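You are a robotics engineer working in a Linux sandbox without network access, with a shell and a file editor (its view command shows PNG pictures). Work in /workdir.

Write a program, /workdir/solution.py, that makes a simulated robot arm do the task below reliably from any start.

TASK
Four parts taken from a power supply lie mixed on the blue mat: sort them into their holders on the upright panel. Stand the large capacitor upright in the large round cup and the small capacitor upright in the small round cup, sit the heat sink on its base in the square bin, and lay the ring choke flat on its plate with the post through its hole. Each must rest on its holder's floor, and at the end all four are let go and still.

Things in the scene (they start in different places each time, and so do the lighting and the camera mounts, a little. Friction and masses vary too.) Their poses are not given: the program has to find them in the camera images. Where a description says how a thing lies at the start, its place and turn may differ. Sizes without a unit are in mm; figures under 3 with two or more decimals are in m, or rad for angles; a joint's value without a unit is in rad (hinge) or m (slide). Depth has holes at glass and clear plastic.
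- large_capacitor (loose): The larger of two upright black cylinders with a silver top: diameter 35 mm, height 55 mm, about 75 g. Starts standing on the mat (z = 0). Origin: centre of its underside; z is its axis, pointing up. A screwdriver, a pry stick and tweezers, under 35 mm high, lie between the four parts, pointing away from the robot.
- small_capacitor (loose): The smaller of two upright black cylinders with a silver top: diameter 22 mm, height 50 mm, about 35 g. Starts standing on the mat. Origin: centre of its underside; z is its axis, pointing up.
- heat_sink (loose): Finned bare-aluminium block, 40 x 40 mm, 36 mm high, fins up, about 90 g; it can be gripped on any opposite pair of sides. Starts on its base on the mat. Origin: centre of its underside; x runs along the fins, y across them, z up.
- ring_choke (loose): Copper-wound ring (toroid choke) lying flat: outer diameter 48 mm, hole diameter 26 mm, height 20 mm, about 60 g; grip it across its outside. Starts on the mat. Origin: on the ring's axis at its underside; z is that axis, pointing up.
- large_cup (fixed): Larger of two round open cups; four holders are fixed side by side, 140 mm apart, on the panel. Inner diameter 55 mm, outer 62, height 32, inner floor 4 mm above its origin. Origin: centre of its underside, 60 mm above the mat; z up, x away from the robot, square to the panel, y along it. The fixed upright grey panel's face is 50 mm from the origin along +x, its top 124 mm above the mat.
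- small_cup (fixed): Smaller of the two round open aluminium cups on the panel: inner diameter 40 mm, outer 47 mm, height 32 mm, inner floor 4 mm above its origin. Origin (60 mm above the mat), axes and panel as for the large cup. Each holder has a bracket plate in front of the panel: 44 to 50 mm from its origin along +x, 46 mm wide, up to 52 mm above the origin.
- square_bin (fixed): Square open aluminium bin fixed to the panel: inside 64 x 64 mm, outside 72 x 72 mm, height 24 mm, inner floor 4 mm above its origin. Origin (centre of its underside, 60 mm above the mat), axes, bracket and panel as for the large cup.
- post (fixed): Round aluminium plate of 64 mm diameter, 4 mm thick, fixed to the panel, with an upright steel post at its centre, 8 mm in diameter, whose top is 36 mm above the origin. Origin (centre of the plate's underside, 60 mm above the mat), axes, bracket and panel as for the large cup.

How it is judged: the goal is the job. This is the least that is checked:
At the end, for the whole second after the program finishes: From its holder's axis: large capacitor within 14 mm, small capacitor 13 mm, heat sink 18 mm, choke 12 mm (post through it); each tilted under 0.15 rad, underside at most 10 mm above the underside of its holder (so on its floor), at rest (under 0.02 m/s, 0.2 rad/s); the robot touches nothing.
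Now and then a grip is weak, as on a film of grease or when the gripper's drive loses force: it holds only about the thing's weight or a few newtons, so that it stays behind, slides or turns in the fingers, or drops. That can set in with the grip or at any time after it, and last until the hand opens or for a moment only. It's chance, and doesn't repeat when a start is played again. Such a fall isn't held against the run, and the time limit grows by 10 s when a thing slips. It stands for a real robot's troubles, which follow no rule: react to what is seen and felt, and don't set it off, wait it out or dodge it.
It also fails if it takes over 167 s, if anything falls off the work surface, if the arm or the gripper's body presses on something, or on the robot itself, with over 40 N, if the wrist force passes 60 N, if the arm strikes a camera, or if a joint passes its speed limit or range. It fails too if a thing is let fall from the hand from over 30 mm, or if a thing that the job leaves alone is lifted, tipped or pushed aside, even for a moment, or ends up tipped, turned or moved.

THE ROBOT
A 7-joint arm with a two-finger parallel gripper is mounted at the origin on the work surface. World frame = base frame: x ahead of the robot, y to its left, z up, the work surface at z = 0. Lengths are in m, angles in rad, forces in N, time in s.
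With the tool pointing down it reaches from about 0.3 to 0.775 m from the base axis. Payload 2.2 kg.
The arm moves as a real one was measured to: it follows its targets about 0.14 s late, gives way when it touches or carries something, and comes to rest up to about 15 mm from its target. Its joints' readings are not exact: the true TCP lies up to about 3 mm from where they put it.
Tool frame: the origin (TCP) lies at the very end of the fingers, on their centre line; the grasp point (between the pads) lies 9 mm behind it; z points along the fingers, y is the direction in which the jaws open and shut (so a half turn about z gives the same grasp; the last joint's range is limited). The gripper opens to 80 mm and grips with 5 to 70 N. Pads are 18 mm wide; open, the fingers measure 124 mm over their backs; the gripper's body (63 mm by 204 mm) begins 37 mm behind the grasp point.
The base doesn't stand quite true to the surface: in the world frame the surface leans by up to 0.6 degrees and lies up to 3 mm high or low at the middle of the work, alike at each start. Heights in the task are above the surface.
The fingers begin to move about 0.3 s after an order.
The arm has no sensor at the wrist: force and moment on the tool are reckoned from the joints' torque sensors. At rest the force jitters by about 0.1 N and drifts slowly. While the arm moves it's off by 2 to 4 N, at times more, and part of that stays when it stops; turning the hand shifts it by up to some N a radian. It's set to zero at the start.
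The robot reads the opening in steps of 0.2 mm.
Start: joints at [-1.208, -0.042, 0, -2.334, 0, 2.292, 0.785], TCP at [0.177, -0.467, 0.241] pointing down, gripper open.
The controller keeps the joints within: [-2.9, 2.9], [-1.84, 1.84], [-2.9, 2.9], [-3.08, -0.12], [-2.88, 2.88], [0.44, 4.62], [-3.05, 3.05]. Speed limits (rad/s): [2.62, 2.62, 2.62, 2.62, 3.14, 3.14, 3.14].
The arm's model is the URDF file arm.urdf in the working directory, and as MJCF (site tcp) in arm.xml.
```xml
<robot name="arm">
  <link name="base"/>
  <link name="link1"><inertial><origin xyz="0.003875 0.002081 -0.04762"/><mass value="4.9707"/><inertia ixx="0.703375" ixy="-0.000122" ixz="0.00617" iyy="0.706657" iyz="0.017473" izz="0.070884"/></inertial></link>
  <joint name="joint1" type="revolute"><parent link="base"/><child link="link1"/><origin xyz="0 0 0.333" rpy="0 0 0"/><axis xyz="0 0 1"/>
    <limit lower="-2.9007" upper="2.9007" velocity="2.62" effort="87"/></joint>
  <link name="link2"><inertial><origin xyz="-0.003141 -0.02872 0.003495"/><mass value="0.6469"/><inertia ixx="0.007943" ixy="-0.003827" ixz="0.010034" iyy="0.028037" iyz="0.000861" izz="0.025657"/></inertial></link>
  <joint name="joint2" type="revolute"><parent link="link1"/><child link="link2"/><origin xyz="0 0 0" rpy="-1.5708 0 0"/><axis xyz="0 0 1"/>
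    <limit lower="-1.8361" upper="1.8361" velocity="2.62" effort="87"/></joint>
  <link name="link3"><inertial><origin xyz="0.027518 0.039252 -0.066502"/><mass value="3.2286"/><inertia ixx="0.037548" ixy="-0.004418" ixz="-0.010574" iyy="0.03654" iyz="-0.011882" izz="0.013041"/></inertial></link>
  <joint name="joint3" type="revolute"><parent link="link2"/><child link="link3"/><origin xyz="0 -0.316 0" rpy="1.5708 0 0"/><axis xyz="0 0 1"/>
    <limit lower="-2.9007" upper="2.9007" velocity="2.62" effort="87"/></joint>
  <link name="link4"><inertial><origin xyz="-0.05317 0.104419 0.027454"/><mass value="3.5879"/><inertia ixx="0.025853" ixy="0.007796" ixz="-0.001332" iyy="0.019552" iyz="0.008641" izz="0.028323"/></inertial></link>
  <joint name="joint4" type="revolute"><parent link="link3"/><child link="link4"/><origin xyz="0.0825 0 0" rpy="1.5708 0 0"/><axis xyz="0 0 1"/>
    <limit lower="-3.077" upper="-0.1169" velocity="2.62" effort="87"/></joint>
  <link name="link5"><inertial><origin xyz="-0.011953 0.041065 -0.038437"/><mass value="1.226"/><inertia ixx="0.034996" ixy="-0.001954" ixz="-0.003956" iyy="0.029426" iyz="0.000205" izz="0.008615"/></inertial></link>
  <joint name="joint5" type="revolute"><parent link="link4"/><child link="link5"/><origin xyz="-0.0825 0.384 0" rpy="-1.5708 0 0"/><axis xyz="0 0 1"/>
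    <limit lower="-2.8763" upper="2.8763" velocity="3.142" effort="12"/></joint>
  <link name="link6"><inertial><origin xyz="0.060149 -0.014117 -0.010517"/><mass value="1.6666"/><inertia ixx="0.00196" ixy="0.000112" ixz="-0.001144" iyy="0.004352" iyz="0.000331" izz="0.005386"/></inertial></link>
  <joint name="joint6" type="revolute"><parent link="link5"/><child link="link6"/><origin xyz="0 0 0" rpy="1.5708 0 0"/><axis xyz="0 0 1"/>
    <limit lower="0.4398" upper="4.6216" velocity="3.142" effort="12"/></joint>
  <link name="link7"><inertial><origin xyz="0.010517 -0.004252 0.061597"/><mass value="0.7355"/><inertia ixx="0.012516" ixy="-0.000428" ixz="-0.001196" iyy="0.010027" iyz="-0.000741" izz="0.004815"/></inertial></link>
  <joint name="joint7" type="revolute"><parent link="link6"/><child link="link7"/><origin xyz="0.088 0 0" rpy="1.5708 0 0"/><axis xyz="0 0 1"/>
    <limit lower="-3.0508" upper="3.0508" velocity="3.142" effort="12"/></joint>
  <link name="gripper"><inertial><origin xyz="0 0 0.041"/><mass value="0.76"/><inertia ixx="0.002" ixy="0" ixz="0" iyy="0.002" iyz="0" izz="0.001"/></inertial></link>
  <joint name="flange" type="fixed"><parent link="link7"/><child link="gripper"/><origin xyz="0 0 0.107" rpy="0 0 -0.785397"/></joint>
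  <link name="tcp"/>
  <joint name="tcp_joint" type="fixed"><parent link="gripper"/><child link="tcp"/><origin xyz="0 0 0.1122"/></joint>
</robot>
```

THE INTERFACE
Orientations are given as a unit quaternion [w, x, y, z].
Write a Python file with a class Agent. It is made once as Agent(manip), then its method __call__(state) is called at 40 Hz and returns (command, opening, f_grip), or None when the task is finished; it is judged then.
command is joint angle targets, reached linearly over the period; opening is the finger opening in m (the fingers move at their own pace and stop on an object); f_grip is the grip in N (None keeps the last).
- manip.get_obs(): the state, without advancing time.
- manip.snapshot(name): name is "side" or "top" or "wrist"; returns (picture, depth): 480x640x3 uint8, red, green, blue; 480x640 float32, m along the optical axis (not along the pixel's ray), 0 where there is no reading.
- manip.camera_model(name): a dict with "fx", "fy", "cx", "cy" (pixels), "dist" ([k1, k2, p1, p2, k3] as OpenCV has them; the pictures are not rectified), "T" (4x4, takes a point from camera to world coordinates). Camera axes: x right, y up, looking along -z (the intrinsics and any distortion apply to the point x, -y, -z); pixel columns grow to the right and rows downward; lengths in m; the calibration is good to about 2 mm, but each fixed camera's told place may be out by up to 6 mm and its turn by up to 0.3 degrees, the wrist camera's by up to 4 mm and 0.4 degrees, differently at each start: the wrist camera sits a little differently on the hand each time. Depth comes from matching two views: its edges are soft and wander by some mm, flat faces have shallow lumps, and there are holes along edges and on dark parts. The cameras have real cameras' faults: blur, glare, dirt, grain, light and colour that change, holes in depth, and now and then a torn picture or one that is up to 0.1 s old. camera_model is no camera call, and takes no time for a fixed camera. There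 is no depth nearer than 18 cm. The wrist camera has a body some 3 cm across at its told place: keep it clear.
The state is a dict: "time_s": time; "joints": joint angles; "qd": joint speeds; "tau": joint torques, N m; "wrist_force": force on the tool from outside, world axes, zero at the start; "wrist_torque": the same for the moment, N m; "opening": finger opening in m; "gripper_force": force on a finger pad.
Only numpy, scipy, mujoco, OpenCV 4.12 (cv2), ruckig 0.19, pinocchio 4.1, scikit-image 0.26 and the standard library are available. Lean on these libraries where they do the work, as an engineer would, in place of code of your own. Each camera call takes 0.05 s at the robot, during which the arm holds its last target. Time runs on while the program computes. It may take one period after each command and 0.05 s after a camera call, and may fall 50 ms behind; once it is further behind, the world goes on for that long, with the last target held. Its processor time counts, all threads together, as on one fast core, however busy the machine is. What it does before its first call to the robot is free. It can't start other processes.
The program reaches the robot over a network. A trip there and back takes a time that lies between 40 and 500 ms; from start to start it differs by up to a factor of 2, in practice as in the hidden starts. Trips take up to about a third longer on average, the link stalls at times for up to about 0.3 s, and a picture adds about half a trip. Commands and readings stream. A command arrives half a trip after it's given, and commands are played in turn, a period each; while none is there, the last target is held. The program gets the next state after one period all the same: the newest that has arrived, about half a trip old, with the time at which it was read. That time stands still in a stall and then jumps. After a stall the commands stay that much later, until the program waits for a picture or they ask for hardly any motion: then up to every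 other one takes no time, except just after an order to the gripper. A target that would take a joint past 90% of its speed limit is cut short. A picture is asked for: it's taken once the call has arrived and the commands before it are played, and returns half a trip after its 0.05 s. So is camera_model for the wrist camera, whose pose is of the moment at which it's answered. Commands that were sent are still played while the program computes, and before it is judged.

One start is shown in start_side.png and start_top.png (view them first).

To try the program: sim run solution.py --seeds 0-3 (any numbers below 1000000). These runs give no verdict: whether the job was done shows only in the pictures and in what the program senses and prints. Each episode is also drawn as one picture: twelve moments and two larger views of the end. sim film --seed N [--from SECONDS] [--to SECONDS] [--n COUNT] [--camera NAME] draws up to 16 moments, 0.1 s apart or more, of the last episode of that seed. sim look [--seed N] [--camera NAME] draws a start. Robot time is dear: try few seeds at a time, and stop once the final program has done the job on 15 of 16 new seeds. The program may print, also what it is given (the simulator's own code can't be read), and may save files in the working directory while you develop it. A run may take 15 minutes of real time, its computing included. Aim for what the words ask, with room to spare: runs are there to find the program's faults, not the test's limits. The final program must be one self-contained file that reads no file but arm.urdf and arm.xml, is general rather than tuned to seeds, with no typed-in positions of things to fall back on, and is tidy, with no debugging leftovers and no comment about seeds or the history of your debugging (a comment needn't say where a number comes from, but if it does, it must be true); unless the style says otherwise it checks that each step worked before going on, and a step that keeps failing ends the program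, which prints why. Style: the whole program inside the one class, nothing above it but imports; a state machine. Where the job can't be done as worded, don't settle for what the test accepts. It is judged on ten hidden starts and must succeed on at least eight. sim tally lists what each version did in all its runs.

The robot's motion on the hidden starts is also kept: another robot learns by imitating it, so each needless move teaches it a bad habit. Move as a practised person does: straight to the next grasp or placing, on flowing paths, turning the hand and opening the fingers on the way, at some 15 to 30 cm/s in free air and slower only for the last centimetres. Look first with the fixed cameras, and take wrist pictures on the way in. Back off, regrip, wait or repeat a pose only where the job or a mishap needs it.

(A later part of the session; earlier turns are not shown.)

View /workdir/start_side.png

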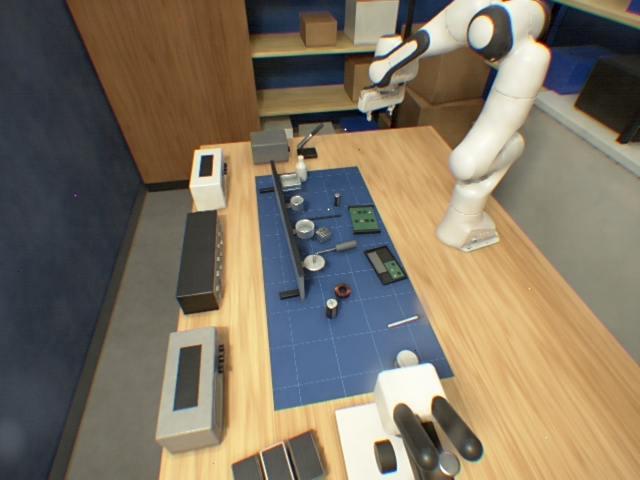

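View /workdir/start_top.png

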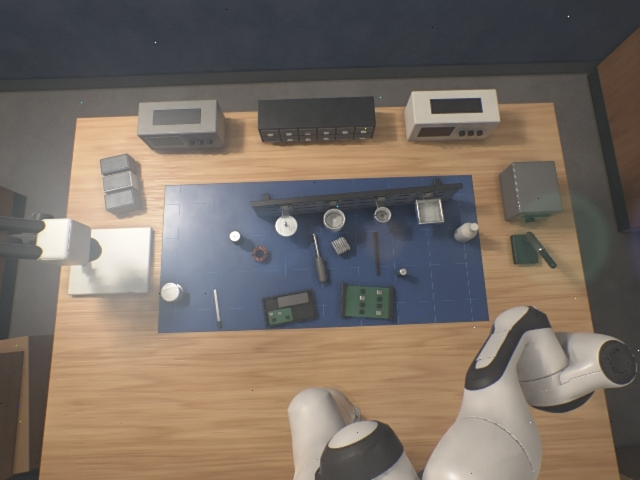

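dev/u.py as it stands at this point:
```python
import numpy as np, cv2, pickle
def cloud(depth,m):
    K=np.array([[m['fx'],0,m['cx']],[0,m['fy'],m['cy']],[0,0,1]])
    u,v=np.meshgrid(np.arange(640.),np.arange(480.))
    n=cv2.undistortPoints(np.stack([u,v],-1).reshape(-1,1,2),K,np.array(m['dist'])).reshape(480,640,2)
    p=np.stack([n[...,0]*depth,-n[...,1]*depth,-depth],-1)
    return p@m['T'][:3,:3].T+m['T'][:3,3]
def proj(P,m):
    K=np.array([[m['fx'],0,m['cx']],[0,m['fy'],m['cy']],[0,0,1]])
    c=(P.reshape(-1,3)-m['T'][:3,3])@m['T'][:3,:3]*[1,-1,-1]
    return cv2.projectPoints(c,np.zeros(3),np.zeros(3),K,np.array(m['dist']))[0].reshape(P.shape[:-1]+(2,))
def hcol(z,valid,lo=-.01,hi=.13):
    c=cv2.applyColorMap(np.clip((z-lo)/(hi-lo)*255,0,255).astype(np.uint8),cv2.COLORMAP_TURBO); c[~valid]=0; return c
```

```bash
cd /workdir; cat > solution.py <<'E'
import itertools
from collections import Counter, deque
from types import SimpleNamespace as Record

import cv2
import mujoco
import numpy as np
import ruckig
from scipy import ndimage, optimize
from scipy.spatial.transform import Rotation


class Agent:
    """Sorts four power-supply parts into their holders.

    A state machine. Each state is a generator method that yields robot commands and returns
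    the next state:

        survey -> choose -> approach -> grasp -> carry -> insert -> release -> choose ...
        choose -> search (a part is out of sight) or inspect (all are placed) -> end
        grasp -> set_down (the only possible grip is not fit for the holder) -> release

    A hand pose is [x, y, z, yaw, tilt] of the grasp point; a positive tilt leans the hand back
    about the jaw axis. Heights are above the mat. The panel with its holders is the "rack".
    """

    # Solids are upright prisms: half width, bottom, top, and half width and floor of a cavity.
    PARTS = {
        "large capacitor": Record(half=0.0175, z0=0, z1=0.055, hole=0, floor=0, round=True,
                                  mass=0.075, holder="large cup"),
        "small capacitor": Record(half=0.011, z0=0, z1=0.050, hole=0, floor=0, round=True,
                                  mass=0.035, holder="small cup"),
        "heat sink": Record(half=0.020, z0=0, z1=0.036, hole=0, floor=0, round=False,
                            mass=0.090, holder="bin"),
        "ring choke": Record(half=0.024, z0=0, z1=0.020, hole=0.013, floor=-0.01, round=True,
                             mass=0.060, holder="plate"),
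    }
    FLOOR = 0.064
    HOLDERS = {
        "large cup": Record(half=0.031, z0=0.06, z1=0.092, hole=0.0275, floor=FLOOR, round=True),
        "small cup": Record(half=0.0235, z0=0.06, z1=0.092, hole=0.020, floor=FLOOR, round=True),
        "bin": Record(half=0.036, z0=0.06, z1=0.084, hole=0.032, floor=FLOOR, round=False),
        "plate": Record(half=0.032, z0=0.06, z1=FLOOR, hole=0, floor=0, round=True),
    }
    POST = Record(half=0.004, z0=FLOOR, z1=0.096, hole=0, floor=0, round=True)
    SLOTS = 0.14 * (np.arange(4) - 1.5)
    PANEL = Record(face=0.050, bracket=0.044, top=0.124, half=0.30)

    DT = 0.025
    PAD = 0.009            # half a pad's side, and the grasp point's distance from the TCP
    GRIP = 40.0
    TRAVEL_Z = 0.175       # the empty hand clears everything on the mat
    RACK_VIEW_Z = 0.200    # the holders are far enough for the wrist camera's depth
    FREE = Record(speed=0.28, accel=0.7, brake=0.6)
    LAND = Record(speed=0.20, accel=0.6, brake=0.17)
    TIGHT = Record(speed=0.08, accel=0.25, brake=0.15)
    TRIES = 4

    # The arm's measured response: joint and tool stiffness and damping, friction, steady load.
    K_JOINT = np.diag([74.6, 39.5, 66.0, 23.5, 49.5, 33.7, 10.4])
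    K_TOOL = np.diag([325.0] * 3 + [16.6] * 3)
    D_JOINT = np.diag([8.4, 6.2, 5.0, 4.8, 3.9, 2.9, 1.0])
    D_TOOL = np.diag([27.0] * 3 + [2.1] * 3)
    FRICTION = np.array([1.03, 1.40, 0.89, 0.84, 1.57, 0.72, 0.42])
    LOAD = np.array([0, -1.45, 0, 0.64, 0.09, 0.05, 0.09])

    def __init__(self, manip):
        self.manip = manip
        self.model = mujoco.MjModel.from_xml_path("arm.xml")
        self.data = mujoco.MjData(self.model)
        cv2.setNumThreads(1)
        self.machine = self._run()
        self.state = None
        self.failures = Counter()

        self.ray_tables = {}
        self.wrist = None           # wrist camera model, with its mount on the hand
        self.mat_z = 0.0            # the mat's height in the robot's frame, near the hand
        self.rack = None            # x, y, yaw of the middle of the row of holders
        self.slot = {}              # holder -> its place along the rack
        self.found = {}             # loose part -> 4x4 pose
        self.placed = {}            # placed part -> 4x4 pose
        self.clutter = np.empty((0, 3))
        self.nearby = np.empty((0, 3))
        self.outlines = {n: self._outline(s) for n, s in {**self.PARTS, **self.HOLDERS}.items()}

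        self.name = None            # the part being worked on
        self.plan = None
        self.held = None            # its 4x4 pose in the hand
        self.way_out = []           # legs with which the next move must begin

        self.pose = self.q = self.target = None
        self.opening = 0.08
        self.history = deque(maxlen=22)
        self.error = np.zeros(7)
        self.trim = np.zeros(7)
        self.read_at = None

    def __call__(self, state):
        self.state = state
        return next(self.machine, None)

    # ------------------------------------------------------------------ states

    def _run(self):
        step = self._survey
        while step is not None:
            step = yield from step()

    def _retry(self, why, step):
        """Returns the state that deals with a mishap, or None if the mishap keeps recurring."""
        self.failures[why] += 1
        if self.failures[why] > self.TRIES:
            print(f"Giving up: {why}, {self.failures[why]} times.")
            return None
        print(f"{self.state['time_s']:.1f} s: {why}.")
        return step

    def _survey(self):
        """Finds the rack and the parts from above, and the wrist camera's place on the hand."""
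        self.q = self.target = np.array(self.state["joints"])
        self.pose = self._pose_of(self._hand(self.q))
        self.history.extend([self.q] * self.history.maxlen)
        yield from self._hold(1)
        if not self._calibrate_wrist():
            return self._retry("the wrist camera does not show the fingers", self._survey)
        view = self._top_view()
        if not self._find_rack(view):
            return self._retry("the top camera does not show the panel", self._survey)
        self._find_parts(view)
        return self._choose

    def _choose(self):
        """Takes the nearest part next, unless another part is in the way of its grasp."""
        yield from ()
        if len(self.placed) == len(self.PARTS):
            return self._inspect
        if not self.found:
            return self._search
        options = []
        for name in sorted(self.found, key=lambda n: self._distance(self.found[n][:, 3])):
            plan = self._plan_grasp(name)
            if plan is None:
                continue
            options.append((name, plan))
            others = [self._apply(T, self.outlines[n]) for n, T in self.found.items() if n != name]
            if all(self._clearance([plan.pose], p, plan.opening)[0] > 0.02 for p in others):
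                options = options[-1:]
                break
        if not options:
            print(f"Giving up: the arm cannot reach the {' or the '.join(self.found)}.")
            return None
        self.name, self.plan = min(options, key=lambda option: option[1].cost)
        return self._approach

    def _approach(self):
        """Goes over the part, and settles the grasp from a wrist picture."""
        name = self.name
        by_rack = self._in_rack(self.found[name][:3, 3])[0] > -0.12
        above = self._view_pose(self.plan.pose, self.RACK_VIEW_Z + 0.012 if by_rack
                                else self.TRAVEL_Z)
        yield from self._move([(above, self.FREE)], opening=self.plan.opening)
        view = yield from self._wrist_view()
        if by_rack:
            self._fit_rack(view)
        guess = self.found.pop(name)
        if not self._fit_part(view, name, guess):
            self._scan(view)
            return self._retry(f"the {name} is not where it was thought to be", self._choose)
        self._note_surroundings(view, name)
        self.plan = self._plan_grasp(name, self.pose)
        if self.plan is None or self.plan.room < -0.003:
            return self._retry(f"there is no room to grasp the {name}", self._choose)
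        return self._grasp

    def _grasp(self):
        """Goes down to the part and closes the fingers on it."""
        name, plan = self.name, self.plan
        part = self.PARTS[name]
        above = self._raised(plan.via, self.pose[2] - self.mat_z)
        sideways = not np.allclose(plan.via, plan.pose)
        legs = [(above, self.FREE), (plan.via, self.FREE if sideways else self.LAND)]
        legs += [(plan.pose, self.TIGHT)] * sideways
        arrived = yield from self._move(legs, opening=plan.opening, stop=self._pressing(9.0))
        self.way_out = [(plan.via, self.TIGHT)] * sideways
        self.way_out.append((self._raised(plan.via, self.RACK_VIEW_Z), self.FREE))
        if not arrived:
            return self._retry(f"the hand met something on its way to the {name}", self._choose)
        yield from self._close()
        if abs(self.state["opening"] - 2 * part.half) > 0.005:
            yield from self._open(plan.opening)
            return self._retry(f"the fingers did not get hold of the {name}", self._choose)
        self.held = np.linalg.inv(self._hand_over_mat()) @ self.found.pop(name)
        self.held[1, 3] = 0
        return self._carry if plan.final else self._set_down

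    def _set_down(self):
        """Draws the part out from under the rack, to where it can be gripped by its top."""
        plan = self.plan
        self.way_out = []
        yield from self._move([(self._raised(plan.pose, plan.via[2]), self.TIGHT),
                               (plan.via, self.TIGHT),
                               (self._raised(plan.via, plan.pose[2]), self.TIGHT)])
        yield from self._settle()
        self.found[self.name] = self._hand_over_mat() @ self.held
        return self._retry(f"the {self.name} needs another grip", self._release)

    def _carry(self):
        """Brings the part over its holder, and finds the holder in a wrist picture."""
        if len(self.way_out) > 1:
            self.way_out.insert(0, (self.plan.pose + [0, 0, 0.002, 0, 0], self.TIGHT))
        above = self._view_pose(self._seat_pose(), self.RACK_VIEW_Z)
        if not (yield from self._move([(above, self.FREE)], stop=self._empty)):
            return self._lose
        view = yield from self._wrist_view()
        if self._empty():
            return self._lose
        if not self._fit_rack(view):
            return self._retry("the wrist camera does not show the holders", self._carry)
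        self._scan(view)
        return self._insert

    def _insert(self):
        """Lowers the part until it stands on its holder's floor."""
        seat = self._seat_pose()
        above = self._raised(seat, self.RACK_VIEW_Z)
        pressing = self._pressing(6.0)
        yield from self._move([(above, self.FREE), (seat - [0, 0, 0.002, 0, 0], self.LAND)],
                              stop=lambda: pressing() or self._empty())
        yield from self._settle()
        self.way_out = [(above, self.FREE)]
        if self._empty():
            return self._lose
        pose = self._hand_over_mat() @ self.held
        if pose[2, 3] - self.FLOOR > 0.014:
            return self._retry(f"the {self.name} did not go into its holder", self._carry)
        self.placed[self.name] = pose
        return self._release

    def _release(self):
        """Lets go; the next move starts by lifting the hand off the part."""
        yield from self._open(2 * self.PARTS[self.name].half + 0.018)
        self.held = None
        self.nearby = np.empty((0, 3))
        self.way_out = [(self._raised(self.pose, self.TRAVEL_Z), self.FREE)]
        return self._choose

    def _lose(self):
        """Looks for a part that has slipped out of the fingers."""
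        self.held = None
        self.nearby = np.empty((0, 3))
        if not self.way_out:
            self.way_out = [(self._raised(self.pose, self.RACK_VIEW_Z), self.FREE)]
        yield from self._move([], opening=self.plan.opening)
        self._scan((yield from self._wrist_view()))
        return self._retry(f"the {self.name} slipped out of the fingers", self._choose)

    def _search(self):
        """Looks under the holders, then over the mat, for parts that are out of sight."""
        def views(back, places, z, tilt):
            poses = [np.r_[self._from_rack([-back, v, z]), self.rack[2], tilt] for v in places]
            for pose in poses:
                pose[:2] *= max(1, 0.41 / np.hypot(*pose[:2]))
            return sorted(poses, key=self._distance)

        for pose in (views(0.18, (-0.14, 0.14), self.TRAVEL_Z, 0.35)
                     + views(0.15, (-0.25, 0, 0.25), 0.27, 0.15)):
            yield from self._move([(pose, self.FREE)])
            self._scan((yield from self._wrist_view()))
            if self.found:
                return self._choose
        print(f"Giving up: cannot find the {' or the '.join(self._missing())}.")
        return None

    def _inspect(self):
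        """Draws back to where all holders are in view, and checks that each has its part."""
        pose = np.r_[self._from_rack([-0.07, 0, 0.27]), self.rack[2], 0]
        yield from self._move([(pose, self.FREE)], opening=0.08)
        view = yield from self._wrist_view()
        print("All four parts are in their holders.")
        return None

    # ------------------------------------------------------------------ geometry

    @staticmethod
    def _apply(T, points):
        return np.asarray(points) @ T[:3, :3].T + T[:3, 3]

    @staticmethod
    def _frames(position, yaw, pitch=0.0, roll=0.0):
        """4x4 poses from positions and angles; works on arrays too."""
        angles = np.stack(np.broadcast_arrays(roll, pitch, yaw), -1)
        T = np.zeros(angles.shape[:-1] + (4, 4))
        T[..., :3, :3] = Rotation.from_euler("xyz", angles).as_matrix()
        T[..., :3, 3] = position
        T[..., 3, 3] = 1
        return T

    def _hand_frames(self, poses):
        poses = np.asarray(poses)
        return self._frames(poses[..., :3], poses[..., 3], -poses[..., 4], np.pi)

    @staticmethod
    def _pose_of(T):
        return np.r_[T[:3, 3], np.arctan2(T[0, 1], -T[1, 1]), np.arcsin(T[2, 0])]

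    @staticmethod
    def _raised(pose, z):
        return np.r_[pose[:2], z, pose[3:]]

    def _view_pose(self, pose, z):
        """The pose at height z from which the wrist camera has a clear view of `pose`."""
        back = 0.8 * (z - pose[2]) * np.sin(pose[4])
        back = min(back, max(np.hypot(*pose[:2]) - 0.46, 0))
        return self._raised(pose, z) - back * np.r_[np.cos(pose[3]), np.sin(pose[3]), 0, 0, 0]

    def _distance(self, point):
        return np.hypot(*(point[:2] - self.pose[:2]))

    def _rack_frame(self):
        return self._frames([*self.rack[:2], 0], self.rack[2])

    def _from_rack(self, points):
        return self._apply(self._rack_frame(), points)

    def _in_rack(self, points):
        return self._apply(np.linalg.inv(self._rack_frame()), points)

    def _holder_frame(self, holder):
        return self._frames(self._from_rack([0, self.slot[holder], 0]), self.rack[2])

    def _seat_pose(self):
        """The hand pose that stands the held part upright on its holder's floor."""
        up = self.held[:3, 2]
        pose = np.array([0, 0, 0, self.rack[2], np.arctan2(up[0], -up[2])])
        floor = self._from_rack([0, self.slot[self.PARTS[self.name].holder], self.FLOOR])
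        pose[:3] = floor - (self._hand_frames(pose) @ self.held)[:3, 3]
        return pose

    @staticmethod
    def _outline(solid):
        """Points on a solid's outer wall."""
        angle = np.linspace(0, 2 * np.pi, 8 * int(np.ceil(solid.half / 0.005)), endpoint=False)
        ring = np.c_[np.cos(angle), np.sin(angle)]
        if not solid.round:
            ring /= np.abs(ring).max(1, keepdims=True)
        levels = np.linspace(solid.z0, solid.z1, 2 + int((solid.z1 - solid.z0) / 0.015))
        return np.vstack([np.c_[ring * solid.half, np.full(len(ring), z)] for z in levels])

    @staticmethod
    def _outside(solid, points):
        """How far points, given in the solid's frame, lie outside its outer faces."""
        x, y, z = np.moveaxis(points, -1, 0)
        across = np.hypot(x, y) if solid.round else np.maximum(abs(x), abs(y))
        return np.maximum(across - solid.half, np.maximum(solid.z0 - z, z - solid.z1))

    @staticmethod
    def _cast(solid, frames, eye, rays, grow=0.0):
        """Depth at which each ray meets the solid at each of the poses; inf for a miss."""
        frames = np.reshape(frames, (-1, 4, 4))
        turn = frames[:, :3, :3].transpose(0, 2, 1).astype(np.float32)
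        o = np.einsum("nij,nj->in", turn, eye - frames[:, :3, 3]).astype(np.float32)[..., None]
        d = (turn @ rays.T).transpose(1, 0, 2) + np.float32(1e-9)

        def slab(axis, low, high):
            a, b = (low - o[axis]) / d[axis], (high - o[axis]) / d[axis]
            return np.minimum(a, b), np.maximum(a, b)

        def prism(half, low, high):
            enter, leave = slab(2, low, high)
            if solid.round:
                a = d[0] ** 2 + d[1] ** 2
                middle = -(o[0] * d[0] + o[1] * d[1]) / a
                square = middle ** 2 - (o[0] ** 2 + o[1] ** 2 - half ** 2) / a
                chord = np.copysign(np.sqrt(abs(square)), square)
                spans = [(middle - chord, middle + chord)]
            else:
                spans = [slab(0, -half, half), slab(1, -half, half)]
            for a, b in spans:
                enter, leave = np.maximum(enter, a), np.minimum(leave, b)
            return enter, leave

        enter, leave = prism(solid.half + grow, solid.z0 - grow, solid.z1 + grow)
        if solid.hole and not grow:
            a, b = prism(solid.hole, solid.floor, solid.z1 + 0.01)
            enter = np.where((a <= enter) & (enter < b), b, enter)
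        return np.where(enter < leave, enter, np.inf)

    # ------------------------------------------------------------------ cameras

    @staticmethod
    def _intrinsics(camera):
        K = np.array([[camera["fx"], 0, camera["cx"]], [0, camera["fy"], camera["cy"]], [0, 0, 1]])
        return K, np.asarray(camera["dist"], float)

    def _project(self, camera, T, points):
        local = self._apply(np.linalg.inv(T), points) * [1, -1, -1]
        return cv2.projectPoints(local, np.zeros(3), np.zeros(3), *self._intrinsics(camera))[0][:, 0]

    def _view(self, name, camera, T, picture, depth):
        """A picture with a ray and a point for each pixel, and the plane of the mat in it."""
        if name not in self.ray_tables:
            pixels = np.dstack(np.meshgrid(np.arange(640.0), np.arange(480.0))).reshape(-1, 1, 2)
            x, y = cv2.undistortPoints(pixels, *self._intrinsics(camera))[:, 0].T
            self.ray_tables[name] = np.float32(np.c_[x, -y, -np.ones(len(x))]).reshape(480, 640, 3)
        rays = cv2.transform(self.ray_tables[name], T[:3, :3])
        points = (rays[::5, ::5] * depth[::5, ::5, None] + T[:3, 3]).reshape(-1, 3)
        points = points[self._in_reach(points) & (abs(points[:, 2]) < 0.035)]
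        if len(points) < 200:
            return None
        basis = np.c_[points[:, :2], np.ones(len(points))]
        plane = np.array([0, 0, np.median(points[:, 2])])
        for band in (0.010, 0.005, 0.004):
            on = abs(basis @ plane - points[:, 2]) < band
            plane = np.linalg.lstsq(basis[on], points[on, 2], rcond=None)[0]
        level = np.eye(4)
        level[2, [0, 1, 3]] = -plane
        T = level @ T
        rays = cv2.transform(self.ray_tables[name], T[:3, :3])
        return Record(camera=camera, T=T, eye=T[:3, 3], rays=rays, depth=depth, picture=picture,
                      points=rays * depth[..., None] + np.float32(T[:3, 3]), valid=depth > 0,
                      plane=plane)

    @staticmethod
    def _in_reach(points):
        radius = np.hypot(points[..., 0], points[..., 1])
        return (points[..., 0] > 0.22) & (radius > 0.28) & (radius < 0.85)

    def _top_view(self):
        """The median of three pictures, its depth scaled so that the mat lies at z = 0."""
        camera = self.manip.camera_model("top")
        shots = [self.manip.snapshot("top") for _ in range(3)]
        picture, depth = (np.maximum(np.minimum(a, b), np.minimum(np.maximum(a, b), c))
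                          for a, b, c in zip(*shots))
        T = np.asarray(camera["T"])
        view = self._view("top", camera, T, picture, depth)
        return view and self._view("top", camera, T, picture, depth * float(T[2, 3] / view.eye[2]))

    def _wrist_view(self):
        """Takes a wrist picture, again if the hand was still moving or the mat is not in it."""
        view = None
        for _ in range(self.TRIES):
            yield from self._hold(4)
            picture, depth = self.manip.snapshot("wrist")
            self.state = self.manip.get_obs()
            hand = self._hand(self.state["joints"])
            view = self._view("wrist", self.wrist, hand @ self.wrist["T"], picture,
                              cv2.medianBlur(depth, 3)) or view
            if view and self._speed() < 0.015:
                break
        self.history.extend([self.q] * self.history.maxlen)
        self.mat_z = view.plane @ [*hand[:2, 3], 1]
        return view

    def _calibrate_wrist(self):
        """Corrects the camera's mount from the open hand's outline, which has no depth."""
        depth = self.manip.snapshot("wrist")[1]
        camera = dict(self.manip.camera_model("wrist"))
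        mount = np.linalg.inv(self._hand(self.state["joints"])) @ camera["T"]
        # The body's edge, the front edges of the two fingertips, and the two pads' faces.
        marks = np.array([[0.0215, 0, -0.0417], [0.0085, -0.047, self.PAD],
                          [0.0085, 0.047, self.PAD], [0, -0.0395, self.PAD], [0, 0.0395, self.PAD]])
        middle = int(self._project(camera, mount, marks)[3:, 0].mean())
        labels = ndimage.label(cv2.medianBlur(np.uint8(depth == 0), 5))[0]
        hand = labels == labels[-5, middle]
        edge = hand.argmax(0)
        tips = edge[middle - 140:middle - 30].min()
        pads = hand[tips + 14:tips + 38]
        left = middle - pads[:, middle::-1].argmax(1).mean()
        right = middle + pads[:, middle:].argmax(1).mean()
        if not 170 < right - left < 220:
            return False
        seen = [np.median(edge[middle - 60:middle + 60]), edge[int(left) - 36:int(left) - 12].mean(),
                edge[int(right) + 12:int(right) + 36].mean(), left, right]
        fit = optimize.least_squares(
            lambda shift: self._project(camera, mount, marks - shift)[range(5), [1, 1, 1, 0, 0]] - seen,
            np.zeros(3), x_scale=0.001)
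        mount[:3, 3] += fit.x
        self.wrist = dict(camera, T=mount)
        return np.linalg.norm(fit.x) < 0.007 and abs(fit.fun).max() < 3

    def _rack_pixels(self, view, mask, grow):
        """Those of the masked pixels that show the rack, or what is behind its panel."""
        rays, points = view.rays[mask], self._in_rack(view.points[mask])
        hit = (points[:, 0] > self.PANEL.bracket - grow) & (abs(points[:, 1]) < self.PANEL.half + 0.02)
        for holder, solid in self.HOLDERS.items():
            hit |= np.isfinite(self._cast(solid, self._holder_frame(holder), view.eye, rays, grow)[0])
            hit |= (points[:, 0] > 0.02) & (abs(points[:, 1] - self.slot[holder]) < 0.025)
        result = np.zeros_like(mask)
        result[mask] = hit
        return result

    # ------------------------------------------------------------------ top camera

    def _find_rack(self, view):
        """Finds the panel by its top edge, and tells the holders apart by size and height."""
        if view is None:
            return False
        height = view.points[..., 2]
        usable = view.valid & self._in_reach(view.points)
        ridge = usable & (abs(height - self.PANEL.top + 0.004) < 0.02)
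        labels = ndimage.label(cv2.dilate(np.uint8(ridge), np.ones((3, 3))))[0][ridge]
        points = view.points[ridge][:, :2]
        edge = max((points[labels == i] for i in np.unique(labels)),
                   key=lambda p: np.ptp(p[:, 1]), default=None)
        if edge is None or abs(np.ptp(edge[:, 1]) - 2 * self.PANEL.half) > 0.07:
            return False
        dx, dy, x, y = cv2.fitLine(edge, cv2.DIST_HUBER, 0, 0.001, 0.001).ravel()
        self.rack = np.array([x, y, np.arctan(-dx / dy)], float)
        middle = np.percentile(self._in_rack(np.c_[edge, 0 * edge[:, 0]])[:, 1], [0.5, 99.5]).mean()
        self.rack[:2] = self._from_rack([-self.PANEL.face, middle, 0])[:2]

        u, v, z = self._in_rack(view.points[usable & (height > 0.05)]).T
        inside = [(u > -0.04) & (u < 0.02) & (abs(v - slot) < 0.04) for slot in self.SLOTS]
        if min(i.sum() for i in inside) < 50:
            return False
        area = np.array([i.sum() for i in inside]) / np.sum(inside)
        rim = np.array([np.percentile(z[i & (np.hypot(u, v - slot) > 0.014)], 75)
                        for i, slot in zip(inside, self.SLOTS)])
        expected = {"large cup": (0.25, 0.002), "small cup": (0.16, 0.0035),
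                    "bin": (0.375, -0.0015), "plate": (0.215, -0.004)}
        cost = [((area - a) / 0.02) ** 2 + ((rim - rim.mean() - r) / 0.0012) ** 2
                for a, r in expected.values()]
        self.slot = dict(zip(expected, self.SLOTS[optimize.linear_sum_assignment(cost)[1]]))
        return True

    def _find_parts(self, view):
        """Matches each part's height and colour in a plan view; all else that stands is clutter."""
        height = view.points[..., 2]
        usable = view.valid & self._in_reach(view.points)
        usable &= ~self._rack_pixels(view, usable, 0.005)
        red, green = np.log(view.picture[..., :2] + np.float32(8)).transpose(2, 0, 1)
        layers = np.dstack([height, red, red - green, np.ones_like(red)]) * usable[..., None]
        cell, coarse = 0.003, 6
        x, y = np.meshgrid(np.arange(0.24, 0.80, cell * coarse),
                           np.arange(-0.55, 0.55, cell * coarse), indexing="ij")

        def fine(a):
            return cv2.resize(np.float32(a), None, fx=coarse, fy=coarse)

        def total(a, kernel):
            return cv2.filter2D(a, -1, np.float32(kernel))

        grid = fine(np.dstack([x, y]))
        kx, ky = np.meshgrid(*[np.arange(-12, 13) * cell] * 2, indexing="ij")
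        scores = {}
        for name, part in self.PARTS.items():
            tops = np.c_[x.ravel(), y.ravel(), np.full(x.size, part.z1)]
            pixels = fine(self._project(view.camera, view.T, tops).reshape(*x.shape, 2))
            z, bright, copper, seen = cv2.split(cv2.remap(layers, pixels, None, cv2.INTER_LINEAR))
            colour = 3 * copper if part.hole else bright
            for yaw in [0] if part.round else np.arange(6) * np.pi / 12:
                turned = self._apply(self._frames(0, -yaw), np.dstack([kx, ky, 0 * kx]))
                r = np.linalg.norm(turned, 2 if part.round else np.inf, axis=-1)
                window = r < part.half + 0.012
                face = (r < part.half - 0.001) & (r >= part.hole)
                around = (r > part.half + 0.002) & (r < part.half + 0.008)
                shape = np.clip((part.half - r) / cell + 0.5, 0, 1) * (r >= part.hole)
                shape = ndimage.gaussian_filter(shape * self._skin(part).z1, 1.6) * window
                misfit = (total(z * z / np.maximum(seen, 1e-3), window) - 2 * total(z, shape)
                          ) / np.maximum(total(seen, shape ** 2), 1e-9) + 1
                inner, outer = (total(colour, k) / np.maximum(total(seen, k), k.sum() / 4)
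                                for k in (face, around))
                score = 1 - np.sqrt(abs(misfit)) + np.minimum(inner - outer, 0.5)
                scores[name, yaw] = score * (total(seen, face) > 0.55 * face.sum())
        self.found = {}
        while scores:
            name, yaw = max(scores, key=lambda key: scores[key].max())
            if scores[name, yaw].max() < 0.82:
                break
            centre = grid.reshape(-1, 2)[scores[name, yaw].argmax()]
            self.found[name] = self._frames([*centre, 0], yaw)
            free = np.linalg.norm(grid - centre, axis=-1) > 0.03
            scores = {key: score * free for key, score in scores.items() if key[0] != name}

        standing = usable & (cv2.medianBlur(np.ascontiguousarray(height), 3) > 0.012) & (height < 0.45)
        points = view.points[standing & ~self._rack_pixels(view, standing, 0.018)]
        robot = (points[:, 2] > 0.15) & (np.hypot(*(points[:, :2] - self.pose[:2]).T) < 0.25)
        self.clutter = self._thin(points[~robot], 0.006)
        for name in self.found:
            self._unclutter(name)

    @staticmethod
    def _skin(part):
        """The part as depth sees it: a finned top reads lower than it is."""
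        return part if part.round else Record(**{**vars(part), "z1": part.z1 - 0.005})

    @staticmethod
    def _thin(points, cell):
        keys = np.floor(points / cell).astype(np.int64) @ [1, 1 << 12, 1 << 24]
        return points[np.unique(keys, return_index=True)[1]]

    def _unclutter(self, name):
        local = self._apply(np.linalg.inv(self.found[name]), self.clutter)
        self.clutter = self.clutter[self._outside(self.PARTS[name], local) > 0.022]

    # ------------------------------------------------------------------ wrist camera

    @staticmethod
    def _pixels_near(view, mask, point, radius, stride):
        """Rays, depths and heights of the masked pixels that look past a point within a radius."""
        rays, depth, points, mask = (a[::stride, ::stride]
                                     for a in (view.rays, view.depth, view.points, mask))
        to = np.float32(point - view.eye)
        near = mask & (to @ to - (rays @ to) ** 2 / np.einsum("ijk,ijk->ij", rays, rays) < radius ** 2)
        return Record(eye=view.eye, rays=rays[near], depth=depth[near], points=points[near])

    @staticmethod
    def _gain(pixels, drawn, tolerance):
        """Per pixel, how much better than the bare mat a drawn depth explains the reading."""
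        mat = np.minimum(abs(pixels.points[:, 2]) / tolerance, 1)
        return (mat - np.minimum(abs(drawn - pixels.depth) / tolerance, 1)) * np.isfinite(drawn)

    @staticmethod
    def _maximise(score, start, reach, yaws, yaw_step):
        """Coarse-to-fine grid search over x, y and yaw."""
        span = np.arange(-reach, reach + 1e-6, 0.005)
        trials = start + np.array(list(itertools.product(span, span, yaws)))
        steps = np.array(list(itertools.product((0, -1, 1), (0, -1, 1), (0, -1, 1) if yaw_step else (0,))))
        for scale in (1, 0.6, 0.35, 0.2):
            trials = trials[score(trials).argmax()] + scale * steps * [0.0025, 0.0025, yaw_step]
        return trials[score(trials).argmax()]

    def _fit_rack(self, view):
        """Fits the rack's place to wrist depth, and checks which holder is the plate."""
        def gain(holder, slot, trials):
            frames = self._frames(trials * [1, 1, 0], trials[:, 2]) @ self._frames([0, slot, 0], 0)
            drawn = self._cast(self.HOLDERS[holder], frames, view.eye, pixels[slot].rays)
            return self._gain(pixels[slot], drawn, 0.010).sum(1)

        def score(trials):
            return (sum(gain(holder, slot, trials) for holder, slot in self.slot.items())
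                    - ((trials[:, 2] - self.rack[2]) / 0.005) ** 2)

        pixels = {slot: self._pixels_near(view, view.valid, self._from_rack([0, slot, 0.07]), 0.056, 4)
                  for slot in self.SLOTS}
        best = self._maximise(score, self.rack, 0.015, [0], 0.006)[None]
        cup, plate = self.slot["large cup"], self.slot["plate"]
        if (gain("large cup", plate, best) + gain("plate", cup, best)
                > gain("large cup", cup, best) + gain("plate", plate, best) + 50
                and not {"large capacitor", "ring choke"} & set(self.placed)):
            self.slot.update({"large cup": plate, "plate": cup})
            return self._fit_rack(view)
        if score(best)[0] < 120:
            return False
        self.rack = best[0]
        return True

    def _fit_part(self, view, name, guess):
        """Fits a part to wrist depth near a guessed pose, and records it if it matches."""
        part = self._skin(self.PARTS[name])
        centre = self._apply(guess, [0, 0, part.z1 / 2])
        pixels = self._pixels_near(view, view.valid & (view.points[..., 2] < 0.0595), centre,
                                   part.half + 0.035, 2)

        def frames(trials):
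            return self._frames(trials * [1, 1, 0], trials[..., 2])

        def score(trials):
            return self._gain(pixels, self._cast(part, frames(trials), view.eye, pixels.rays), 0.014).sum(1)

        yaws, yaw_step = ([0], 0) if part.round else (np.arange(4) * np.pi / 8, 0.13)
        pose = frames(self._maximise(score, np.r_[centre[:2], 0], 0.02, yaws, yaw_step))
        drawn = self._cast(part, pose, view.eye, pixels.rays)[0]
        count = np.isfinite(drawn).sum()
        match = self._gain(pixels, drawn, 0.014).sum() / max(count, 40)
        gap = self._outside(self.PARTS[name], self._apply(np.linalg.inv(pose), pixels.points))
        excess = np.sum((gap > 0.004) & (gap < 0.014) & (pixels.points[:, 2] > 0.012)) / max(count, 1)
        self.last_fit = (count, match, excess)
        if match < 0.45 or excess > 0.25:
            return False
        self.found[name] = pose
        self._unclutter(name)
        return True

    def _missing(self):
        return [n for n in self.PARTS if n not in self.found and n not in self.placed
                and (n != self.name or self.held is None)]

    def _standing(self, view, height):
        """Pixels of loose things above a height, without the soft edges of tall steps."""
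        steps = cv2.dilate(view.depth, np.ones((3, 3))) - view.depth
        mask = view.valid & (view.points[..., 2] > height) & (steps < 0.008)
        return mask & ~self._rack_pixels(view, mask, 0.004)

    def _scan(self, view):
        """Tries each missing part on every lump of a likely size in a wrist picture."""
        if not self._missing():
            return
        mask = self._standing(view, 0.010) & self._in_reach(view.points)
        labels, points = ndimage.label(mask)[0][mask], view.points[mask]
        for label in np.flatnonzero(np.bincount(labels) > 60):
            lump = points[labels == label]
            centre = np.median(lump, axis=0)
            if (np.ptp(lump[:, :2], axis=0).max() > 0.09 or centre[2] > 0.06
                    or any(np.hypot(*(T[:2, 3] - centre[:2])) < 0.03 for T in self.found.values())):
                continue
            any(self._fit_part(view, name, self._frames([*centre[:2], 0], 0)) for name in self._missing())

    def _note_surroundings(self, view, name):
        """Records what lies around the part, down to the flat tools."""
        pose, part = self.found[name], self.PARTS[name]
        pixels = self._pixels_near(view, self._standing(view, 0.0035), pose[:3, 3], 0.16, 2)
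        own = np.isfinite(self._cast(part, pose, view.eye, pixels.rays, 0.006)[0])
        self.nearby = self._thin(pixels.points[~own], 0.005)

    # ------------------------------------------------------------------ grasp planning

    def _rack_points(self):
        panel = self.PANEL
        along = np.arange(-panel.half, panel.half + 1e-6, 0.01)
        points = [list(itertools.product([panel.face], along, np.linspace(0.02, panel.top, 6)))]
        for holder, slot in self.slot.items():
            points.append(self.outlines[holder] + [0, slot, 0])
            points.append(list(itertools.product(
                [panel.bracket], slot + np.linspace(-0.023, 0.023, 5), (0.06, 0.086, 0.112))))
        points.append(self._outline(self.POST) + [0, self.slot["plate"], 0])
        return self._from_rack(np.vstack(points))

    def _loose_points(self, but=None):
        parts = {**self.found, **self.placed}
        return np.vstack([self.clutter, self.nearby]
                         + [self._apply(T, self.outlines[n]) for n, T in parts.items() if n != but])

    @staticmethod
    def _local(frames, points, reach):
        """The points within reach of the frames, in each frame: (frame, point, 3)."""
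        origins = frames[:, :3, 3]
        near = np.all((points > origins.min(0) - reach) & (points < origins.max(0) + reach), axis=1)
        points = np.float32(np.vstack([points[near], origins[0] + 9]))
        inverse = np.float32(np.linalg.inv(frames))
        return (inverse[:, :3, :3] @ points.T + inverse[:, :3, 3:]).transpose(0, 2, 1)

    def _clearance(self, poses, points, opening):
        """For each pose, the room between the points and the fingers, body, wrist and camera."""
        x, y, z = np.moveaxis(self._local(self._hand_frames(poses), points, 0.15), -1, 0)
        wide, long, up = abs(x), abs(y), -z
        jaw = float(opening) / 2
        back = jaw + 0.015 + 0.16 * np.clip(up + self.PAD, 0, 0.05)
        fingers = np.maximum(np.maximum(wide - 0.010, abs(up - 0.02) - 0.029),
                             np.maximum(jaw - long, long - back))
        thick = np.clip(0.021 + 0.2 * (up - 0.042), 0.02, 0.0315)
        body = np.maximum(np.maximum(wide - thick, long - 0.102), abs(up - 0.077) - 0.04)
        wrist = np.maximum(np.sqrt(x * x + y * y) - 0.05, 0.103 - up)
        cx, cy, cz = np.float32(self.wrist["T"][:3, 3])
        camera = np.maximum(np.maximum(abs(x - cx), abs(y - cy)), abs(z - cz)) - 0.026
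        return np.minimum(np.minimum(fingers, body), np.minimum(wrist, camera)).min(1)

    def _part_clearance(self, name, frames, points):
        return self._outside(self.PARTS[name], self._local(frames, points, 0.08)).min(1)

    def _grasps(self, name, start):
        """Candidate grasps as (cost, pose, whether the part can go into its holder so held)."""
        part, T = self.PARTS[name], self.found[name]
        rim = self.HOLDERS[part.holder].z1 - self.FLOOR
        if part.round:
            yaws = self.rack[2] + np.radians(np.arange(-90, 91, 10))
        else:
            yaws = np.arctan2(T[1, 0], T[0, 0]) + np.pi / 2 * np.arange(-4, 5)
            yaws = yaws[abs(yaws - self.rack[2]) < 1.9]
        for yaw, tilt in itertools.product(yaws, np.radians([0, 15, 28, 40, 48, 55])):
            cost = 0.4 * abs(yaw - self.rack[2]) + 1.3 * tilt
            if start is not None:
                cost += 0.4 * abs(yaw - start[3]) + 0.6 * abs(tilt - start[4])
            lowest = 0.0045 + self.PAD * (np.cos(tilt) + np.sin(tilt))
            heights = {rim, rim / 2, 0} if tilt > 0.8 else {rim}
            for height, short in itertools.product(heights, (0, 0.004 if part.round else 0.009)):
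                pose = np.r_[T[:2, 3] - short * np.array([np.cos(yaw), np.sin(yaw)]),
                             lowest + height, yaw, tilt]
                yield cost + 0.9 * (short > 0) + 2.5 * (height < rim), pose, height == rim

    def _plan_grasp(self, name, start=None):
        """The plainest grasp that leaves the hand room, and the way in to it and out again."""
        def crowding(room):
            return (np.maximum(0.015 - room, 0) / 0.006) ** 2

        def room(poses):
            return np.minimum(self._clearance(poses, fixed, opening),
                              self._clearance(poses, loose, opening) - 0.003)

        opening = 2 * self.PARTS[name].half + 0.018
        fixed, loose = self._rack_points(), self._loose_points(but=name)
        grasps = sorted(self._grasps(name, start), key=lambda grasp: grasp[0])
        best = Record(cost=np.inf)
        for batch in (grasps[:6], grasps[6:40], grasps[40:160], grasps[160:]):
            batch = [grasp for grasp in batch if grasp[0] < best.cost]
            if not batch:
                break
            bounds = [grasp[0] for grasp in batch] + crowding(room([grasp[1] for grasp in batch]))
            for i in np.argsort(bounds)[:10]:
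                cost, pose, final = batch[i]
                if bounds[i] >= best.cost or not self._reachable(pose):
                    continue
                for extra, via, path in self._ways_out(name, pose, final, np.vstack([fixed, loose])):
                    if bounds[i] + extra >= best.cost:
                        continue
                    least = room(path).min()
                    if cost + extra + crowding(least) < best.cost:
                        best = Record(cost=cost + extra + crowding(least), pose=pose, via=via,
                                      final=final, room=least, opening=opening)
        return best if np.isfinite(best.cost) else None

    def _ways_out(self, name, pose, final, points):
        """Paths from a grasp up to free air, straight or first drawn back: (cost, corner, poses)."""
        in_hand = np.linalg.inv(self._hand_frames(pose)) @ self.found[name]
        shifts = [(0, 0, 0)] if final else []
        if self._in_rack(pose[:3])[0] > -0.10:
            shifts += itertools.product((0.025, 0.05, 0.075, 0.1) if final else (0.055, 0.075),
                                        (0.002, 0.02) if final else (0.002,),
                                        {pose[3], self.rack[2]})
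        for back, up, heading in shifts:
            via = pose + [-back * np.cos(heading), -back * np.sin(heading), up, 0, 0]
            path = np.vstack([np.linspace(pose, via, 1 + int(back / 0.012)),
                              np.linspace(via, self._raised(via, 0.14), 8)])
            room = self._part_clearance(name, self._hand_frames(path) @ in_hand, points)
            room = room if final else room[:-8]
            scrape = max(min(room[0] - 0.0025, 0.012) - room.min(), 0)
            scrape += max(0.010 - room[-8:].min(), 0) * final
            yield 4 * back - 5 * up + 0.1 * (back > 0) + (scrape / 0.003) ** 2, via, path

    def _reachable(self, pose):
        """Whether the arm gets there within its joint ranges, its wrist clear of the surface."""
        q = self.q
        for T in self._hand_frames(np.linspace(self.pose, pose, 12)):
            q = self._solve(T, q)
        low, high = self.model.jnt_range.T
        if np.linalg.norm(self._hand(q) - T) > 0.003 or np.any((q < low + 0.06) | (q > high - 0.06)):
            return False
        link = self.data.body("link5")
        return min(link.xpos[2], link.xpos[2] + 0.08 * link.xmat[7]) > 0.075

    # ------------------------------------------------------------------ motion

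    def _hand(self, q):
        """The grasp point's 4x4 pose in the robot's frame."""
        self.data.qpos[:] = q
        mujoco.mj_kinematics(self.model, self.data)
        mujoco.mj_comPos(self.model, self.data)
        T = np.eye(4)
        T[:3, :3] = self.data.site("tcp").xmat.reshape(3, 3)
        T[:3, 3] = self.data.site("tcp").xpos - self.PAD * T[:3, 2]
        return T

    def _hand_over_mat(self):
        T = self._hand(self.state["joints"])
        T[2, 3] -= self.mat_z
        return T

    def _jacobian(self, q):
        T, J = self._hand(q), np.zeros((6, 7))
        mujoco.mj_jac(self.model, self.data, J[:3], J[3:], T[:3, 3].copy(), self.model.body("gripper").id)
        return T, J

    def _solve(self, goal, q):
        """Inverse kinematics from a nearby q, keeping the elbow up and the forearm unrolled."""
        posture = np.array([0, 0, 1.0, 0, 0.3, 0, 0])
        ease = 1 / (posture + 0.5)
        for _ in range(3):
            T, J = self._jacobian(q)
            error = np.r_[goal[:3, 3] - T[:3, 3], cv2.Rodrigues(goal[:3, :3] @ T[:3, :3].T)[0][:, 0]]
            pull = -ease * posture * q
            q = q + pull + ease * (J.T @ np.linalg.solve(J * ease @ J.T + 1e-7 * np.eye(6), error - J @ pull))
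        return q

    def _speed(self):
        return np.linalg.norm(self._jacobian(self.state["joints"])[1][:3] @ self.state["qd"])

    def _empty(self):
        return self.state["opening"] < 2 * self.PARTS[self.name].half - 0.008

    def _pressing(self, force):
        """A test for an upward force on the hand, beyond what is read now."""
        base = self.state["wrist_force"][2]
        return lambda: self.state["wrist_force"][2] - base > force

    def _stroke(self, shift, pace):
        """A jerk-limited straight stroke from rest to rest, as the shift made at each period."""
        length = max(np.linalg.norm(shift[:3]), 0.2 * abs(shift[3]), 0.3 * abs(shift[4]))
        limits, profile = ruckig.InputParameter(1), ruckig.Trajectory(1)
        limits.current_position, limits.target_position = [0.0], [length]
        limits.max_velocity, limits.max_jerk = [pace.speed], [3.0]
        limits.max_acceleration, limits.min_acceleration = [pace.accel], [-pace.brake]
        ruckig.Ruckig(1).calculate(limits, profile)
        times = np.linspace(0, profile.duration, int(np.ceil(profile.duration / self.DT)) + 1)
        return np.array([profile.at_time(t)[0] for t in times[1:]]) / length * shift

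    def _path(self, legs):
        """Joins strokes, each starting as early as the room at the corner allows."""
        def room(poses):
            gap = self._clearance(poses, points, self.state["opening"])
            if self.held is None:
                return gap
            frames = self._hand_frames(poses) @ self.held
            return np.minimum(gap, self._part_clearance(self.name, frames, points))

        points = np.vstack([self._rack_points(), self._loose_points()])
        path, ends, last = (self.pose - [0, 0, self.mat_z, 0, 0])[None], [], 0
        for goal, pace in legs:
            if abs(goal - path[-1]).max() > 1e-5:
                stroke = self._stroke(goal - path[-1], pace)
                overlap = min(last, int(0.85 * len(stroke)), 32)
                while overlap > 4:
                    before, after = path[-overlap::3], stroke[:overlap:3]
                    needed = np.minimum(np.minimum(room(before), room(path[-1] + after)), 0.022)
                    if np.all(room(before + after) > needed - 0.0015):
                        break
                    overlap -= 4
                corner = path[-1].copy()
                path[len(path) - overlap:] += stroke[:overlap]
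                path, last = np.vstack([path, corner + stroke[overlap:]]), len(stroke)
            ends.append(len(path))
        return path + [0, 0, self.mat_z, 0, 0], ends

    def _move(self, legs, opening=None, stop=None):
        """Flows through (pose, pace) legs. Brakes and returns False if `stop` says so."""
        leaving, self.way_out = self.way_out, []
        path, ends = self._path(leaving + legs)
        open_at = max(ends[len(leaving) - 1] - 16, 0) if leaving else 0
        ahead = deque([self.q] * 2, maxlen=3)
        index, rate, stopped = 0.0, 1.0, False
        while index < len(path) - 1 and rate > 0:
            stopped = stopped or (stop is not None and stop())
            rate -= 0.125 * stopped
            index = min(index + rate, len(path) - 1)
            if opening is not None and index >= open_at:
                self.opening = opening
            low = min(int(index), len(path) - 2)
            self.pose = path[low] + (index - low) * (path[low + 1] - path[low])
            ahead.append(self._solve(self._hand_frames(self.pose), ahead[-1]))
            before, self.q, after = ahead
            yield self._track((after - before) / (2 * self.DT),
                              (after - 2 * self.q + before) / self.DT ** 2)
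        self.q = ahead[-1]
        yield self._track()
        self.way_out = [leg for leg, end in zip(leaving, ends) if end - 1 > index]
        return not stopped

    def _track(self, speed=np.zeros(7), accel=np.zeros(7)):
        """The command that makes the soft arm follow self.q despite lag, friction and load."""
        self.history.append(self.q)
        if self.state["time_s"] != self.read_at:
            # The link's delay varies, so the error is taken to the nearest point of the recent path.
            self.read_at = self.state["time_s"]
            past = np.array(self.history)[:-3] - self.state["joints"]
            start, step = past[:-1], np.diff(past, axis=0)
            share = np.clip(-np.sum(start * step, 1) / (np.sum(step * step, 1) + 1e-12), 0, 1)
            errors = start + share[:, None] * step
            self.error += 0.4 * (errors[np.sum(errors ** 2, 1).argmin()] - self.error)
            self.trim = np.clip(self.trim + 1.2 * self.DT * self.error, -0.02, 0.02)
        J = self._jacobian(self.q)[1]
        mujoco.mj_forward(self.model, self.data)
        torque = np.zeros(7)
        mujoco.mj_mulM(self.model, self.data, torque, np.clip(accel, -3, 3))
        torque += (self.D_JOINT + J.T @ self.D_TOOL @ J) @ speed + self.LOAD
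        torque += 0.9 * self.FRICTION * np.tanh((speed + 4 * self.error) / 0.02)
        if self.held is not None:
            torque += J[2] * 9.81 * self.PARTS[self.name].mass
        lead = np.linalg.solve(self.K_JOINT + J.T @ self.K_TOOL @ J, torque)
        low, high = self.model.jnt_range.T
        self.target = np.clip(self.q + self.trim + lead, low + 0.02, high - 0.02)
        return self.target, self.opening, self.GRIP

    def _hold(self, periods):
        for _ in range(periods):
            self.history.append(self.q)
            yield self.target, self.opening, self.GRIP

    def _settle(self):
        """Waits until the readings show that the move just sent has come to its end."""
        since = self.state["time_s"]
        for _ in range(40):
            gap = np.linalg.norm(self._hand(self.state["joints"])[:3, 3] - self.pose[:3])
            waited = self.state["time_s"] - since
            if self._speed() < 0.01 and waited > (0.1 if gap < 0.005 else 0.6):
                return
            yield from self._hold(1)

    def _close(self):
        """Closes the fingers and waits until they have stopped."""
        start, self.opening = self.opening, 0.0
        for _ in range(10):
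            yield self._track()
        readings = {}
        for _ in range(100):
            yield from self._hold(1)
            readings[self.state["time_s"]] = self.state["opening"]
            recent = list(readings.values())[-4:]
            if len(recent) == 4 and recent[0] < start - 0.004 and np.ptp(recent) < 0.0005:
                return

    def _open(self, opening):
        """Opens the fingers and waits until they are off the part."""
        self.opening = opening
        for _ in range(80):
            yield from self._hold(1)
            if self.state["opening"] > opening - 0.012:
                return
E
cat > dev/off.py <<'E'
import sys,time; sys.path[:0]=['dev','.']
from u import *
from solution import Agent
np.set_printoptions(precision=1,suppress=True,linewidth=220)
W=pickle.load(open('data/s0.pkl','rb'))
class M:
    def __init__(s,D): s.D=D;s.i=0
    def snapshot(s,n):
        s.i+=1; l=(W if n=='wrist' else s.D)[n]; return l[s.i%len(l)]
    def camera_model(s,n): return (W if n=='wrist' else s.D)[n+'_m']
for s in range(24):
    D=pickle.load(open(f'data/s{s}.pkl','rb'));A=Agent(M(D));A.state=D['st'];t=time.process_time()
    list(A._survey());print(s,'%.2f'%(time.process_time()-t),A.rack*1e3,sorted(A.slot,key=lambda k:-A.slot[k]),len(A.clutter),A._missing())
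    for n,T in A.found.items():
        t=time.process_time();p=A._plan_grasp(n)
        if p is None or p.cost>.3: print('    ',n,A._in_rack(T[:3,3])*1e3,p and (round(p.cost,2).item(),np.degrees(p.pose[3:]),(p.via-p.pose)[:3]*1e3,p.final,round(p.room*1e3)),'%.2f'%(time.process_time()-t))
E
OMP_NUM_THREADS=1 OPENBLAS_NUM_THREADS=1 python dev/off.py
```

```text
0 0.28 [ 633.3  -11.1 -107.5] ['bin', 'plate', 'large cup', 'small cup'] 4299 []
     small capacitor [ -56.3 -278.     0. ] (0.48, array([13.8, 15. ]), array([0., 0., 0.]), True, 15) 0.02
1 0.29 [558.5 109.8  83.3] ['plate', 'small cup', 'bin', 'large cup'] 4574 []
     heat sink [-76.1 -94.3   0. ] (0.45, array([15., 15.]), array([0., 0., 0.]), True, 14) 0.01
     ring choke [ -25.8 -249.     0. ] (1.43, array([34.8, 48. ]), array([-20.5, -14.3,  20. ]), True, 14) 0.06
2 0.29 [ 576.8 -127.2  -80. ] ['bin', 'small cup', 'large cup', 'plate'] 4362 []
     large capacitor [-54.6 126.7   0. ] (0.79, array([-4.6, 28. ]), array([-24.9,   2. ,  20. ]), True, 14) 0.03
     heat sink [-68.8  41.3   0. ] (1.03, array([-15.,  15.]), array([0., 0., 0.]), True, 10) 0.01
3 0.28 [639.8  -5.9  14.9] ['bin', 'small cup', 'large cup', 'plate'] 4423 []
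     small capacitor [-93.  -43.2   0. ] (0.34, array([ 0.9, 15. ]), array([0., 0., 0.]), True, 25) 0.02
4 0.30 [645.1  58.7 -99. ] ['bin', 'small cup', 'plate', 'large cup'] 4676 []
     ring choke [-174.9 -440.6    0. ] (0.42, array([-65.7,   0. ]), array([0., 0., 0.]), True, 16) 0.01
     large capacitor [ -68.8 -234.1    0. ] (0.34, array([-5.7, 15. ]), array([0., 0., 0.]), True, 19) 0.02
5 0.30 [648.2  27.8 -51.6] ['large cup', 'plate', 'small cup', 'bin'] 4541 []
6 0.30 [631.6  74.  -29.3] ['bin', 'large cup', 'small cup', 'plate'] 4822 []
     heat sink [-191.7  -16.1    0. ] (0.62, array([-90.,   0.]), array([0., 0., 0.]), True, 37) 0.00
7 0.27 [645.9  12.3 -47.6] ['plate', 'large cup', 'small cup', 'bin'] 4882 []
8 0.27 [537.1  38.5  55.1] ['bin', 'large cup', 'small cup', 'plate'] 4768 []
     heat sink [-102.6   75.8    0. ] (0.36, array([ 0., 15.]), array([0., 0., 0.]), True, 20) 0.00
9 0.27 [660.9 -62.6  60.9] ['bin', 'plate', 'small cup', 'large cup'] 4695 []
10 0.26 [593.4  12.9 -76.9] ['plate', 'small cup', 'large cup', 'bin'] 4759 []
     heat sink [-106.   -80.8    0. ] (0.52, array([15., 15.]), array([0., 0., 0.]), True, 14) 0.00
11 0.27 [565.9 -13.8 -89.2] ['plate', 'large cup', 'bin', 'small cup'] 4852 ['small capacitor']
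     heat sink [-58.6  45.2   0. ] (9.05, array([45.,  0.]), array([-24.9,   2.2,  20. ]), True, -3) 0.03
12 0.27 [655.3   3.8 -74.9] ['bin', 'large cup', 'plate', 'small cup'] 4960 []
     heat sink [-89.5  32.1   0. ] (0.52, array([-30.,  15.]), array([0., 0., 0.]), True, 19) 0.01
13 0.26 [600.5 -66.5 -50.8] ['plate', 'bin', 'small cup', 'large cup'] 4571 []
     large capacitor [-20.5   9.    0. ] (11.03, array([ 7.1, 48. ]), array([-24.8,  -3.1,  20. ]), True, -3) 0.06
     heat sink [ -40.9 -121.2    0. ] (6.26, array([-30.,  40.]), array([-21.7,  12.5,  20. ]), True, 3) 0.02
14 0.27 [634.8 -36.5  77.9] ['plate', 'small cup', 'large cup', 'bin'] 4841 []
     heat sink [ -91.3 -163.4    0. ] (2.57, array([45., 48.]), array([0., 0., 0.]), True, 12) 0.02
15 0.28 [625.9  66.3 -88.1] ['plate', 'bin', 'large cup', 'small cup'] 4623 []
16 0.31 [ 604.5 -102.6  -28.5] ['small cup', 'large cup', 'plate', 'bin'] 4815 []
     large capacitor [-41.4  84.    0. ] (1.92, array([-11.6,  28. ]), array([-24.5,   5. ,  20. ]), True, 9) 0.03
17 0.28 [617.3 -25.5 -27.5] ['large cup', 'small cup', 'plate', 'bin'] 4928 []
18 0.28 [560.9  72.9 -89.9] ['small cup', 'bin', 'plate', 'large cup'] 4653 []
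     heat sink [ -47.6 -188.5    0. ] (1.74, array([15., 48.]), array([-24.1,  -6.5,  20. ]), True, 11) 0.03
     small capacitor [-67.5  65.8   0. ] (0.34, array([-5.1, 15. ]), array([0., 0., 0.]), True, 17) 0.01
     ring choke [ -55.6 -300.6    0. ] (0.41, array([ 4.9, 15. ]), array([0., 0., 0.]), True, 16) 0.02
19 0.30 [580.5  50.2 -89.1] ['bin', 'small cup', 'plate', 'large cup'] 4746 ['ring choke']
20 0.29 [605.9  67.4   0.2] ['large cup', 'bin', 'small cup', 'plate'] 4932 []
     heat sink [-187.4 -174.9    0. ] (0.31, array([45.,  0.]), array([0., 0., 0.]), True, 26) 0.00
21 0.30 [600.2  98.4 -83.4] ['small cup', 'large cup', 'bin', 'plate'] 4709 []
     heat sink [  -8.4 -460.2    0. ] (0.56, array([75.,  0.]), array([0., 0., 0.]), True, 44) 0.01
22 0.30 [609.1  67.1  27.9] ['plate', 'bin', 'large cup', 'small cup'] 4861 []
     heat sink [-58. 130.   0.] (1.39, array([15., 48.]), array([-24.1,  -6.5,  20. ]), True, 13) 0.02
23 0.30 [628.2  52.6 -83.5] ['small cup', 'large cup', 'plate', 'bin'] 4739 []
     heat sink [-147.3 -251.3    0. ] (0.48, array([15., 15.]), array([0., 0., 0.]), True, 20) 0.00
```

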